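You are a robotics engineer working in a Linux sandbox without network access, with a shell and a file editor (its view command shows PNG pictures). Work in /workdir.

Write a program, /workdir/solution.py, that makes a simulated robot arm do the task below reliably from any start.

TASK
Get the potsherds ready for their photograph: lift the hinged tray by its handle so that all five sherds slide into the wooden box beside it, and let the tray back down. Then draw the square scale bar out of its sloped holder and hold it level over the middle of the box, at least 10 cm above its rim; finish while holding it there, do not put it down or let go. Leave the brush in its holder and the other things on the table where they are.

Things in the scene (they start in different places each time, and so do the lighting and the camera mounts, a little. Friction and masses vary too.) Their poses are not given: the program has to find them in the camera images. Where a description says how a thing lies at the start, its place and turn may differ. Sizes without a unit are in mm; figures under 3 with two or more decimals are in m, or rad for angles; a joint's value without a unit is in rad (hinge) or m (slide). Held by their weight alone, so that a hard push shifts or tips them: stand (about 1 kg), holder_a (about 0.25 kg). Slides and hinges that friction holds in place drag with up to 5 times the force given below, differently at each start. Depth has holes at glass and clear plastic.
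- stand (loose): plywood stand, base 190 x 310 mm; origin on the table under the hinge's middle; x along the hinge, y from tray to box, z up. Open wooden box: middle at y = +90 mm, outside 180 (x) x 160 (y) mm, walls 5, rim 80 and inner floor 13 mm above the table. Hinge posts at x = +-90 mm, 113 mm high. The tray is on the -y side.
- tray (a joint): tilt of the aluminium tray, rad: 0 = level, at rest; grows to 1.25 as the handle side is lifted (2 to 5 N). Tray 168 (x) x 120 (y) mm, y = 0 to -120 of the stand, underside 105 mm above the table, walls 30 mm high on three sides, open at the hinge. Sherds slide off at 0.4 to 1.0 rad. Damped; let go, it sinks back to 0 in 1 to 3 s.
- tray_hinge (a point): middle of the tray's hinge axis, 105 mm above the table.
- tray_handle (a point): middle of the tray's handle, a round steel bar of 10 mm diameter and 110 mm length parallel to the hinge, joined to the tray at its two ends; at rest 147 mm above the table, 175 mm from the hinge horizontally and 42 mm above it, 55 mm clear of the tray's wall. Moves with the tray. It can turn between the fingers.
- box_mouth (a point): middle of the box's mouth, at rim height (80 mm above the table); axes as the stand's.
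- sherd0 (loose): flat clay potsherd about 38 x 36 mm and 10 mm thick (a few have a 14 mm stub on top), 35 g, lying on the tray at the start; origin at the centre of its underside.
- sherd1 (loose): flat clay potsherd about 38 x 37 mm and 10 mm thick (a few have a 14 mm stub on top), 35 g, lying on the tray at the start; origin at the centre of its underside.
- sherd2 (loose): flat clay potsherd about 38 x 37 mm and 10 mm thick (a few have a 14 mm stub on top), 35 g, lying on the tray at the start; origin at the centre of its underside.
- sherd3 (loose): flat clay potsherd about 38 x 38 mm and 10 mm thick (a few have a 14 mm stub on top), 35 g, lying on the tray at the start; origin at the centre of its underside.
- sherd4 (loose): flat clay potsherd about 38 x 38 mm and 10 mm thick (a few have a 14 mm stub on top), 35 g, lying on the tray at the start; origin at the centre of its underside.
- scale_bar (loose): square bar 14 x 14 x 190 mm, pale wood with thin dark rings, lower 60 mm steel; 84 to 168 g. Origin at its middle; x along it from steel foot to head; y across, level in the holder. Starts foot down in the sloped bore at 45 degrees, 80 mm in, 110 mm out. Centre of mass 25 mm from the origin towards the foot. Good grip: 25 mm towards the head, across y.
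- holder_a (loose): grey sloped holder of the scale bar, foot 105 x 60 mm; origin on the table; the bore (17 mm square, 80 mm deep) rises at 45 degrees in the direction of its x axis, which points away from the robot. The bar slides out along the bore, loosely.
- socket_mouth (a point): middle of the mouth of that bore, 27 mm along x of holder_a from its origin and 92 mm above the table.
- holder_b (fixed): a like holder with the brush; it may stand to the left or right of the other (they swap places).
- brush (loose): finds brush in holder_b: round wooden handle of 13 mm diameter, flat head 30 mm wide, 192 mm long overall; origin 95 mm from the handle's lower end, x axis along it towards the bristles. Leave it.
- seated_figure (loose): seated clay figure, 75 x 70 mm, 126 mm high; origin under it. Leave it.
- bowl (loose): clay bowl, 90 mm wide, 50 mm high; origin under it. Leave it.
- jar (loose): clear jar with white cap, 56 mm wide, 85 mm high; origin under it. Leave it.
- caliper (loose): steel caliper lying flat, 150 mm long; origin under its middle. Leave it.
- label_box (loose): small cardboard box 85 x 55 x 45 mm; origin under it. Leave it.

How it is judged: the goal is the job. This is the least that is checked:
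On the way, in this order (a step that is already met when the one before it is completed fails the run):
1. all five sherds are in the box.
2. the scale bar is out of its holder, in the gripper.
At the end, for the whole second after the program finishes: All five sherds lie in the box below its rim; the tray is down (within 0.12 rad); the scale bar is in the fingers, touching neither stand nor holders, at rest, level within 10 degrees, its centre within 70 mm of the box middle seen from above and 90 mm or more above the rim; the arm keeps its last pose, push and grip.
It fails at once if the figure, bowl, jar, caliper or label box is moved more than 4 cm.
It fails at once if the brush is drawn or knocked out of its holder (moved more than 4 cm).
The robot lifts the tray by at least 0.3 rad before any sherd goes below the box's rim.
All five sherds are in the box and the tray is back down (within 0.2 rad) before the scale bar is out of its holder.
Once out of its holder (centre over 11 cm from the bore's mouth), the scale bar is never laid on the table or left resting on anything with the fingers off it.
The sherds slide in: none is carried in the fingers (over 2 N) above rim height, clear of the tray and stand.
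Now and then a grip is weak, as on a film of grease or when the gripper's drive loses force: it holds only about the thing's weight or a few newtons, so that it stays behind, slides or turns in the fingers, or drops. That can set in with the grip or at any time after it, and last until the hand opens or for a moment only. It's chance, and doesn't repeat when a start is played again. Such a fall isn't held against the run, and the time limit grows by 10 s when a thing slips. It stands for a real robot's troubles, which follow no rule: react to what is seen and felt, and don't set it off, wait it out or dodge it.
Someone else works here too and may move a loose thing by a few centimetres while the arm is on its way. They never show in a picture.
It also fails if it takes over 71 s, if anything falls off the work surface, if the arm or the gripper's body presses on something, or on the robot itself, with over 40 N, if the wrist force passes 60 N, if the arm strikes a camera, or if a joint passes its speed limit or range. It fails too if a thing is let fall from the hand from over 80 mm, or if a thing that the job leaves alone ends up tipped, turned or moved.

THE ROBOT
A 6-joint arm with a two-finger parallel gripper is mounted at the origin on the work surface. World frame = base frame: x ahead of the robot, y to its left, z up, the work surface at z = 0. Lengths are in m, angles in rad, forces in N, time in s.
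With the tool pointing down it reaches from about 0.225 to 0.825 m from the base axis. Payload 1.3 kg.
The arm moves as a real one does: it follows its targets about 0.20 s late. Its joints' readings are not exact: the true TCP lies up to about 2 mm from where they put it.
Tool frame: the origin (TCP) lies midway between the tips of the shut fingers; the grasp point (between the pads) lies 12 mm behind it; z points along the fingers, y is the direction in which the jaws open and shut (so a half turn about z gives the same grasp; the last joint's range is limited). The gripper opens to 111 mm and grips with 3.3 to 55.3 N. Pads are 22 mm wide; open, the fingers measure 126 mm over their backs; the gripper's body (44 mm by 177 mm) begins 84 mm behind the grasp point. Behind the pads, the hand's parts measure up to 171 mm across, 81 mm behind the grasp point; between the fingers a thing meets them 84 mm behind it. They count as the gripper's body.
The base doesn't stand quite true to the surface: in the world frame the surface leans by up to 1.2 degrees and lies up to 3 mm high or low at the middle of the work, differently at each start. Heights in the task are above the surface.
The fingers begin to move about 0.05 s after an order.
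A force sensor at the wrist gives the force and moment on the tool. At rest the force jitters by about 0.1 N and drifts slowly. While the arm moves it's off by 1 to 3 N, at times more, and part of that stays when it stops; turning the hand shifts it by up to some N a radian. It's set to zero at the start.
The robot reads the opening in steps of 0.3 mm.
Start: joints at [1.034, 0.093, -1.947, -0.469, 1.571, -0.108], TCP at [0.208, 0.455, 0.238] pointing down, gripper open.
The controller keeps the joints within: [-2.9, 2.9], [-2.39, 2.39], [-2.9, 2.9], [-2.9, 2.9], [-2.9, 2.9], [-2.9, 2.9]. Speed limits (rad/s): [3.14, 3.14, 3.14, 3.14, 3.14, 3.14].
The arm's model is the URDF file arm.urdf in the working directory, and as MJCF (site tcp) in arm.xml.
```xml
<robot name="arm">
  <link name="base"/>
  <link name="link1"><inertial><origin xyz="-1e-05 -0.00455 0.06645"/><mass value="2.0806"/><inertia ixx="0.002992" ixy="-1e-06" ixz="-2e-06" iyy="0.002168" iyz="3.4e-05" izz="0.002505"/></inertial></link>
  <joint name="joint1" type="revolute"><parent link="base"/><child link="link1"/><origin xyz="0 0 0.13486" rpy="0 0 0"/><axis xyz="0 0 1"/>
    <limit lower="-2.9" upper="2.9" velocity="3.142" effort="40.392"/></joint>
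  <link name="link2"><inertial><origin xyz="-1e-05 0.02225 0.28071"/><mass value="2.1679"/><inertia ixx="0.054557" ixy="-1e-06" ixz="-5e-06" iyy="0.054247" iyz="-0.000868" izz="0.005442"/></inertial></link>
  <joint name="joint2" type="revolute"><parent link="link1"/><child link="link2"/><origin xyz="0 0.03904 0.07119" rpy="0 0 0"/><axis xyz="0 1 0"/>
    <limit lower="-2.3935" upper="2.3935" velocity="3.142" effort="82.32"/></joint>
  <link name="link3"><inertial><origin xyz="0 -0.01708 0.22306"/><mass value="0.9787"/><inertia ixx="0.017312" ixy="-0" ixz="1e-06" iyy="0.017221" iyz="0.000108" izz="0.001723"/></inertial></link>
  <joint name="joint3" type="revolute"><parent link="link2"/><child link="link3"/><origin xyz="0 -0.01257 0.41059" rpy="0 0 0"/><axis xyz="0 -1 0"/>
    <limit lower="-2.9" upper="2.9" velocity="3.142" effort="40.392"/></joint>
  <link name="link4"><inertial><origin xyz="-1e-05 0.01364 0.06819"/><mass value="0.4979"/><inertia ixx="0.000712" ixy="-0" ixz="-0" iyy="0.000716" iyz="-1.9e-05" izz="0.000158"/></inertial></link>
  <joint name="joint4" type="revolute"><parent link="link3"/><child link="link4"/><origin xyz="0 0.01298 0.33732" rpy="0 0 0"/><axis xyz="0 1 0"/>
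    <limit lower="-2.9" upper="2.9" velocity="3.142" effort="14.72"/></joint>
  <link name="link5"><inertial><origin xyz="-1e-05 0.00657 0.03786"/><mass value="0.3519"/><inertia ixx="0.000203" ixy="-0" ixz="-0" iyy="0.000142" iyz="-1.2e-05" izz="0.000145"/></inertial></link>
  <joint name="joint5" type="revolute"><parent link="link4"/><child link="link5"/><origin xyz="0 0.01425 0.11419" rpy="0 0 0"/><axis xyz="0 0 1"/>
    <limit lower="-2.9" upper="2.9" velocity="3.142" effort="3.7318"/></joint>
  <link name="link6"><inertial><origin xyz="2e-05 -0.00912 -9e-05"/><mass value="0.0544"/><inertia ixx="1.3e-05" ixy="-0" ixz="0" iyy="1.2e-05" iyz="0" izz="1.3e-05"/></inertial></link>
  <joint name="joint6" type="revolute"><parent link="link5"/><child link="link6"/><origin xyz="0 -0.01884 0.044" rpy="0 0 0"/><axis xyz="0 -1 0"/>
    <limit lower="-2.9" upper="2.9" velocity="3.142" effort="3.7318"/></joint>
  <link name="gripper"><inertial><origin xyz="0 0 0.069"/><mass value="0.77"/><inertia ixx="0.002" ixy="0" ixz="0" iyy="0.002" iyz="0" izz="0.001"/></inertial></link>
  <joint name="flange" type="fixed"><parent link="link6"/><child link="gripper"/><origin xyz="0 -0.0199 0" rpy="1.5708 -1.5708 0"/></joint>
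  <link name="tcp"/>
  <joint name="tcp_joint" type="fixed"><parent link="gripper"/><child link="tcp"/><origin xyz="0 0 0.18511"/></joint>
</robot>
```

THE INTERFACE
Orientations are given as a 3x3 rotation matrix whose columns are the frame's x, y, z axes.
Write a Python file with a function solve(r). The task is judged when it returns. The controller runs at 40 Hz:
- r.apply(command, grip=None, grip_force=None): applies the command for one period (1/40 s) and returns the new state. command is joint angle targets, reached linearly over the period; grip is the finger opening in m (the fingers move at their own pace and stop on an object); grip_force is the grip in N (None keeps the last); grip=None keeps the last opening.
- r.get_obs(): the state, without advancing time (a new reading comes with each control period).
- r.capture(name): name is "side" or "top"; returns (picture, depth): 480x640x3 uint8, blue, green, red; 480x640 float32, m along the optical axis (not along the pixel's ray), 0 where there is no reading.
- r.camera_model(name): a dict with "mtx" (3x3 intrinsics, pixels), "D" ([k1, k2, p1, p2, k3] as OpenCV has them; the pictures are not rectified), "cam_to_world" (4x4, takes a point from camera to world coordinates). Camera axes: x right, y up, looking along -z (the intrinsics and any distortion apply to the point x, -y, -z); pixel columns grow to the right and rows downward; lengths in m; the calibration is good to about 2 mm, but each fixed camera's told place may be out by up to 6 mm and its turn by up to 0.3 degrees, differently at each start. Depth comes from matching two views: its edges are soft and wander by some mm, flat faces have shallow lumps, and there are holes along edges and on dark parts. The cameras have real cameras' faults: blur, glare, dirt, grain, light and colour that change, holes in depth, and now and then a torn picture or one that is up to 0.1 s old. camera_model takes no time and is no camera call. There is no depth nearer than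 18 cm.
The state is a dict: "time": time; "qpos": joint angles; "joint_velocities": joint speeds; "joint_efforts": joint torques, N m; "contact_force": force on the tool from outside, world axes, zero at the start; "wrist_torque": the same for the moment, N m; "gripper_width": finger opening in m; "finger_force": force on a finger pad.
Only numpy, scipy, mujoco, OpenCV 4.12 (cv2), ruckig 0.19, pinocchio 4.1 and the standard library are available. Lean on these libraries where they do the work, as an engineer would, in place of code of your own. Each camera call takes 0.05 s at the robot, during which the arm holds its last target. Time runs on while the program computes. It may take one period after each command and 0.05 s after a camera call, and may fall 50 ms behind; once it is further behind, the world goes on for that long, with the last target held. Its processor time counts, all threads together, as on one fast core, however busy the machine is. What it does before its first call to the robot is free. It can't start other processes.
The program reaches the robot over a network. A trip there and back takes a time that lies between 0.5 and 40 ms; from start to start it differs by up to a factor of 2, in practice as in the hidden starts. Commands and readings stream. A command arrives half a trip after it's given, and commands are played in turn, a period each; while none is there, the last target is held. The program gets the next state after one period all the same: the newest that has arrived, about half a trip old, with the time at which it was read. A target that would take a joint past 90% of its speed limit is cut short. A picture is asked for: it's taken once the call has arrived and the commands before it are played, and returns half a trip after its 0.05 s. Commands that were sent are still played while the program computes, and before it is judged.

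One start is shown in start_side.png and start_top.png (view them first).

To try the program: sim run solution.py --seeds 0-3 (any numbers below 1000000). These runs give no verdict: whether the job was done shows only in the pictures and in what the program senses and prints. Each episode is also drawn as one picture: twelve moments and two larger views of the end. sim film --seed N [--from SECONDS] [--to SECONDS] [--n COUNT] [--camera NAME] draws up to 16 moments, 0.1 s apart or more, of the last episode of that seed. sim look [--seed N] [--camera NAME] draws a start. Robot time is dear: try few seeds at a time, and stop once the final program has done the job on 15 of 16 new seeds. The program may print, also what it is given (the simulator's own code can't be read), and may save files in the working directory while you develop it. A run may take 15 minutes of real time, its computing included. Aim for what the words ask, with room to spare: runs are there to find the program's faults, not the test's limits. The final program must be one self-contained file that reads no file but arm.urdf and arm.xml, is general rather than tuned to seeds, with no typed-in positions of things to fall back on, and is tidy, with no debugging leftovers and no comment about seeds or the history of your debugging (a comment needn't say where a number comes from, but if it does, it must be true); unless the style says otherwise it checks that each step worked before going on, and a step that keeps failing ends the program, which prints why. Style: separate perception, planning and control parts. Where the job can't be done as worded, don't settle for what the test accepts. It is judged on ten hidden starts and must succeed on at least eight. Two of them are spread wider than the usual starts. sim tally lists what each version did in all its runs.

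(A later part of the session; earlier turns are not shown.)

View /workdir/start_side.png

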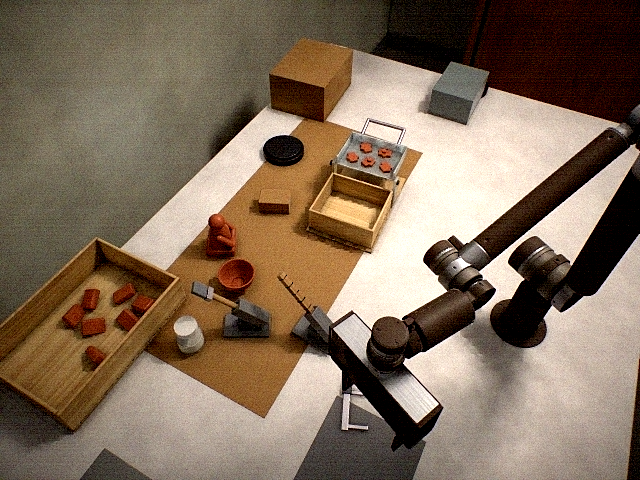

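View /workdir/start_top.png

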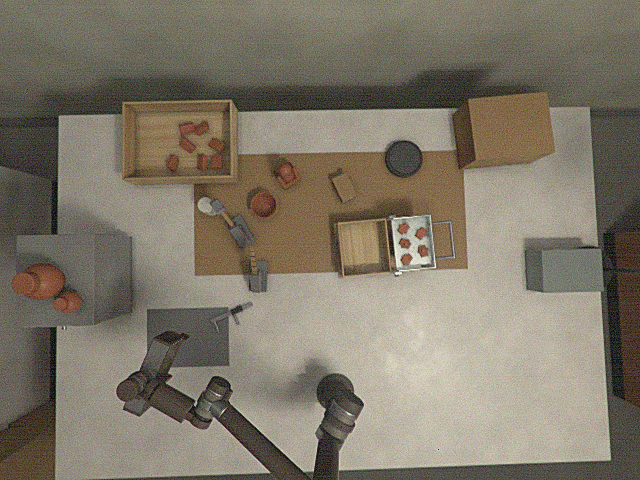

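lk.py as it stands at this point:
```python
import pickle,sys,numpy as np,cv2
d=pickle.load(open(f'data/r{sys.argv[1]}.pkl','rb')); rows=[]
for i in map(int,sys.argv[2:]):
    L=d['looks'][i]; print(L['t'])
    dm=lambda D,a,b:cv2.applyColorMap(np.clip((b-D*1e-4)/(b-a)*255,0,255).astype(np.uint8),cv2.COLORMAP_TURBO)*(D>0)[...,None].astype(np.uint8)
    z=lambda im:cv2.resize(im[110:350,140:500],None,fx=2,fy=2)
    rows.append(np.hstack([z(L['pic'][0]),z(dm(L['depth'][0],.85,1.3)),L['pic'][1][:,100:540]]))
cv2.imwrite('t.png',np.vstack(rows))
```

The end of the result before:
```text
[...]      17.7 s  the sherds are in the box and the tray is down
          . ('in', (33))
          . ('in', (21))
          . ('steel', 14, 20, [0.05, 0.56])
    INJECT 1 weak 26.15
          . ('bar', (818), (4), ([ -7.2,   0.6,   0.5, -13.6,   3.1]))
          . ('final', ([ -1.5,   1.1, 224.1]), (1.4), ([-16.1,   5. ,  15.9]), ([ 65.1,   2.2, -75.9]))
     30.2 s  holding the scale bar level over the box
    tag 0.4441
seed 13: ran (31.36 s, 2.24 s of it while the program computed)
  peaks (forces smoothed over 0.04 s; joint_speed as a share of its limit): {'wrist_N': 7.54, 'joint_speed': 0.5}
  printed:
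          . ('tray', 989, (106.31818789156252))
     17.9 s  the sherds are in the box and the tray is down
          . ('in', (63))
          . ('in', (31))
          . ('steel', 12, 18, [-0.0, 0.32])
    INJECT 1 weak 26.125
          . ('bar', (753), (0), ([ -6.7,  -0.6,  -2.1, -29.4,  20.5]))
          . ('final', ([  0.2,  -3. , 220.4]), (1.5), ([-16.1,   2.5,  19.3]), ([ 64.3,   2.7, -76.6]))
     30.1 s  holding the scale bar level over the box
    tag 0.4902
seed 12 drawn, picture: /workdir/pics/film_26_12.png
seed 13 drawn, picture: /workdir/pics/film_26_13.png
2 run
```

View /workdir/pics/film_24_10.png

```bash
cd /workdir; sed -n 1,75p out.txt | grep "look\|(( *[0-9]\| s  "; python lk.py 0.4953 7 8 9 13
```

View /workdir/t.png

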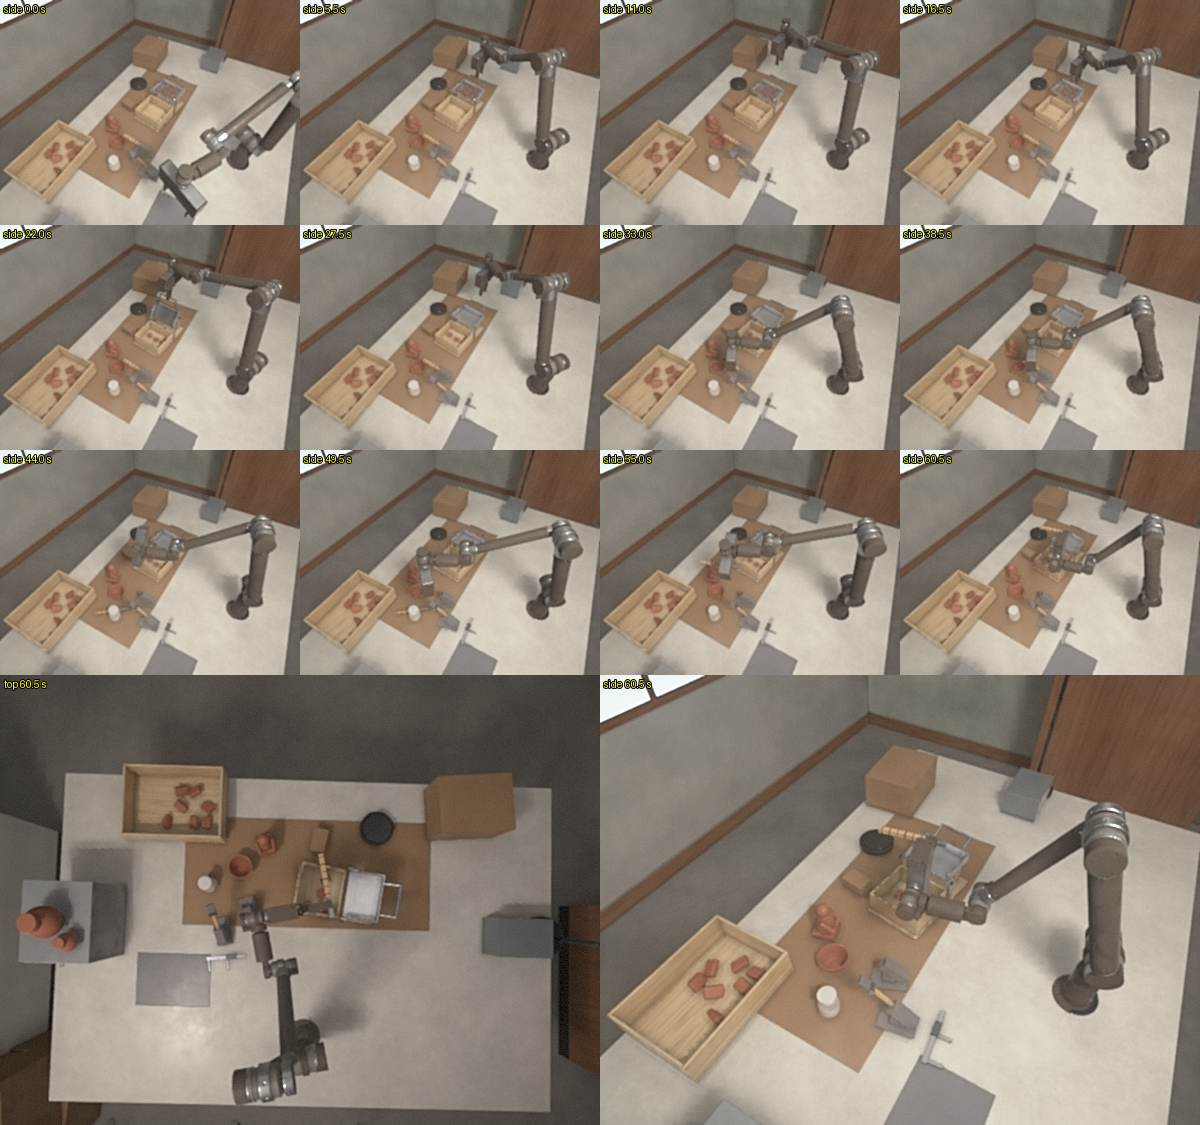

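```text
       look 0.9 [-2.5  0.4 -1.1] [ 0.6 -6.8 -1.3]
          . ((13103), (38), (13782), ([ 538.8, -134.5,   -8. ]))
          . ((2263), (52), (2344), ([381.7, 315.3,  10.8]))
          . ((2191), (43), (2383), ([475. , 220.1,  27. ]))
       look 4.5 [0.6 0.4 1. ] [ 2.7 -8.   2.6]
          . ((13028), (16), (13704), ([ 541.2, -135. ,   -8. ]))
       look 6.6 [ 0.8 -1.   1.3] [ 3.1 -8.7  1.2]
          . ((12845), (8), (13496), ([ 541.6, -136.2,   -8. ]))
      9.2 s  the handle is not held
       look 11.9 [0.6 0.6 1.6] [ 1.1 -7.2  1.9]
          . ((13162), (12), (13813), ([ 540.2, -130.8,   -7.9]))
     11.6 s  sherds are still on the tray
       look 14.0 [0.6 0.4 1.8] [ 2.6 -8.2  2.3]
          . ((13003), (11), (13658), ([ 541.3, -131.6,   -8.1]))
       look 16.0 [ 1.1 -1.   1.4] [ 3.4 -9.4  0.6]
          . ((12786), (6), (13488), ([ 541.8, -132.6,   -8. ]))
       look 27.7 [1.1 0.5 1.6] [ 3.3 -7.2  2. ]
          . ((13252), (15), (13710), ([ 541.9, -133.3,   -7.9]))
     27.4 s  the sherds are in the box and the tray is down
       look 31.2 [-0.6  0.1 -0.6] [ 2.4 -7.3 -1.5]
          . ((1819), (30), (1997), ([477. , 220.2,  27.8]))
       look 33.1 [ 0.   0.5 -0.7] [ 2.4 -8.2 -0.8]
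          . ((1648), (30), (1816), ([476.7, 219.3,  27. ]))
     34.0 s  the scale bar is not held
       look 35.9 [-1.3  3.   0.3] [ 2.4 -6.7 -1. ]
          . ((1808), (20), (1969), ([476.3, 221.7,  27.8]))
       look 36.8 [-1.1  1.8 -0.2] [ 2.  -6.7 -0.9]
          . ((1804), (38), (1991), ([476.4, 221. ,  28.5]))
       look 38.8 [-0.2  0.3 -0.8] [ 2.5 -8.3 -1.1]
          . ((1631), (32), (1834), ([476.9, 219.3,  28.1]))
       look 41.0 [0.1 0.5 0.4] [ 1.8 -7.4 -0.5]
     43.0 s  the scale bar is not held
       look 47.3 [-2.  -0.1 -2.3] [ 0.6 -6.8 -1.7]
          . ((1839), (529), (2434), ([463.8, 214.8,  24.1]))
       look 48.0 [-2.2  0.2 -1.6] [ 0.6 -6.8 -1.5]
          . ((13195), (22), (13709), ([ 539. , -133.1,   -8. ]))
          . ((1849), (33), (1960), ([463.2, 214.4,  20.8]))
       look 57.0 [ 0.2 -0.3  2.1] [ 1.5 -9.   1.6]
          . ((8049), (7), (8265), ([ 540.4, -134.5,   -7.9]))
       look 58.6 [-0.7 -1.3  1.9] [ 1.7 -9.2  1.3]
          . ((8003), (7), (8142), ([ 539.9, -135.2,   -8.1]))
     59.1 s  holding the scale bar level over the box
       look 0.9 [ 6.8  1.2 -2.6] [-4.5  1.5 -2.4]
          . ((14168), (10), (14911), ([495.3, -34.6, -10.7]))
31.1667
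33.1083
35.9
47.2833
```

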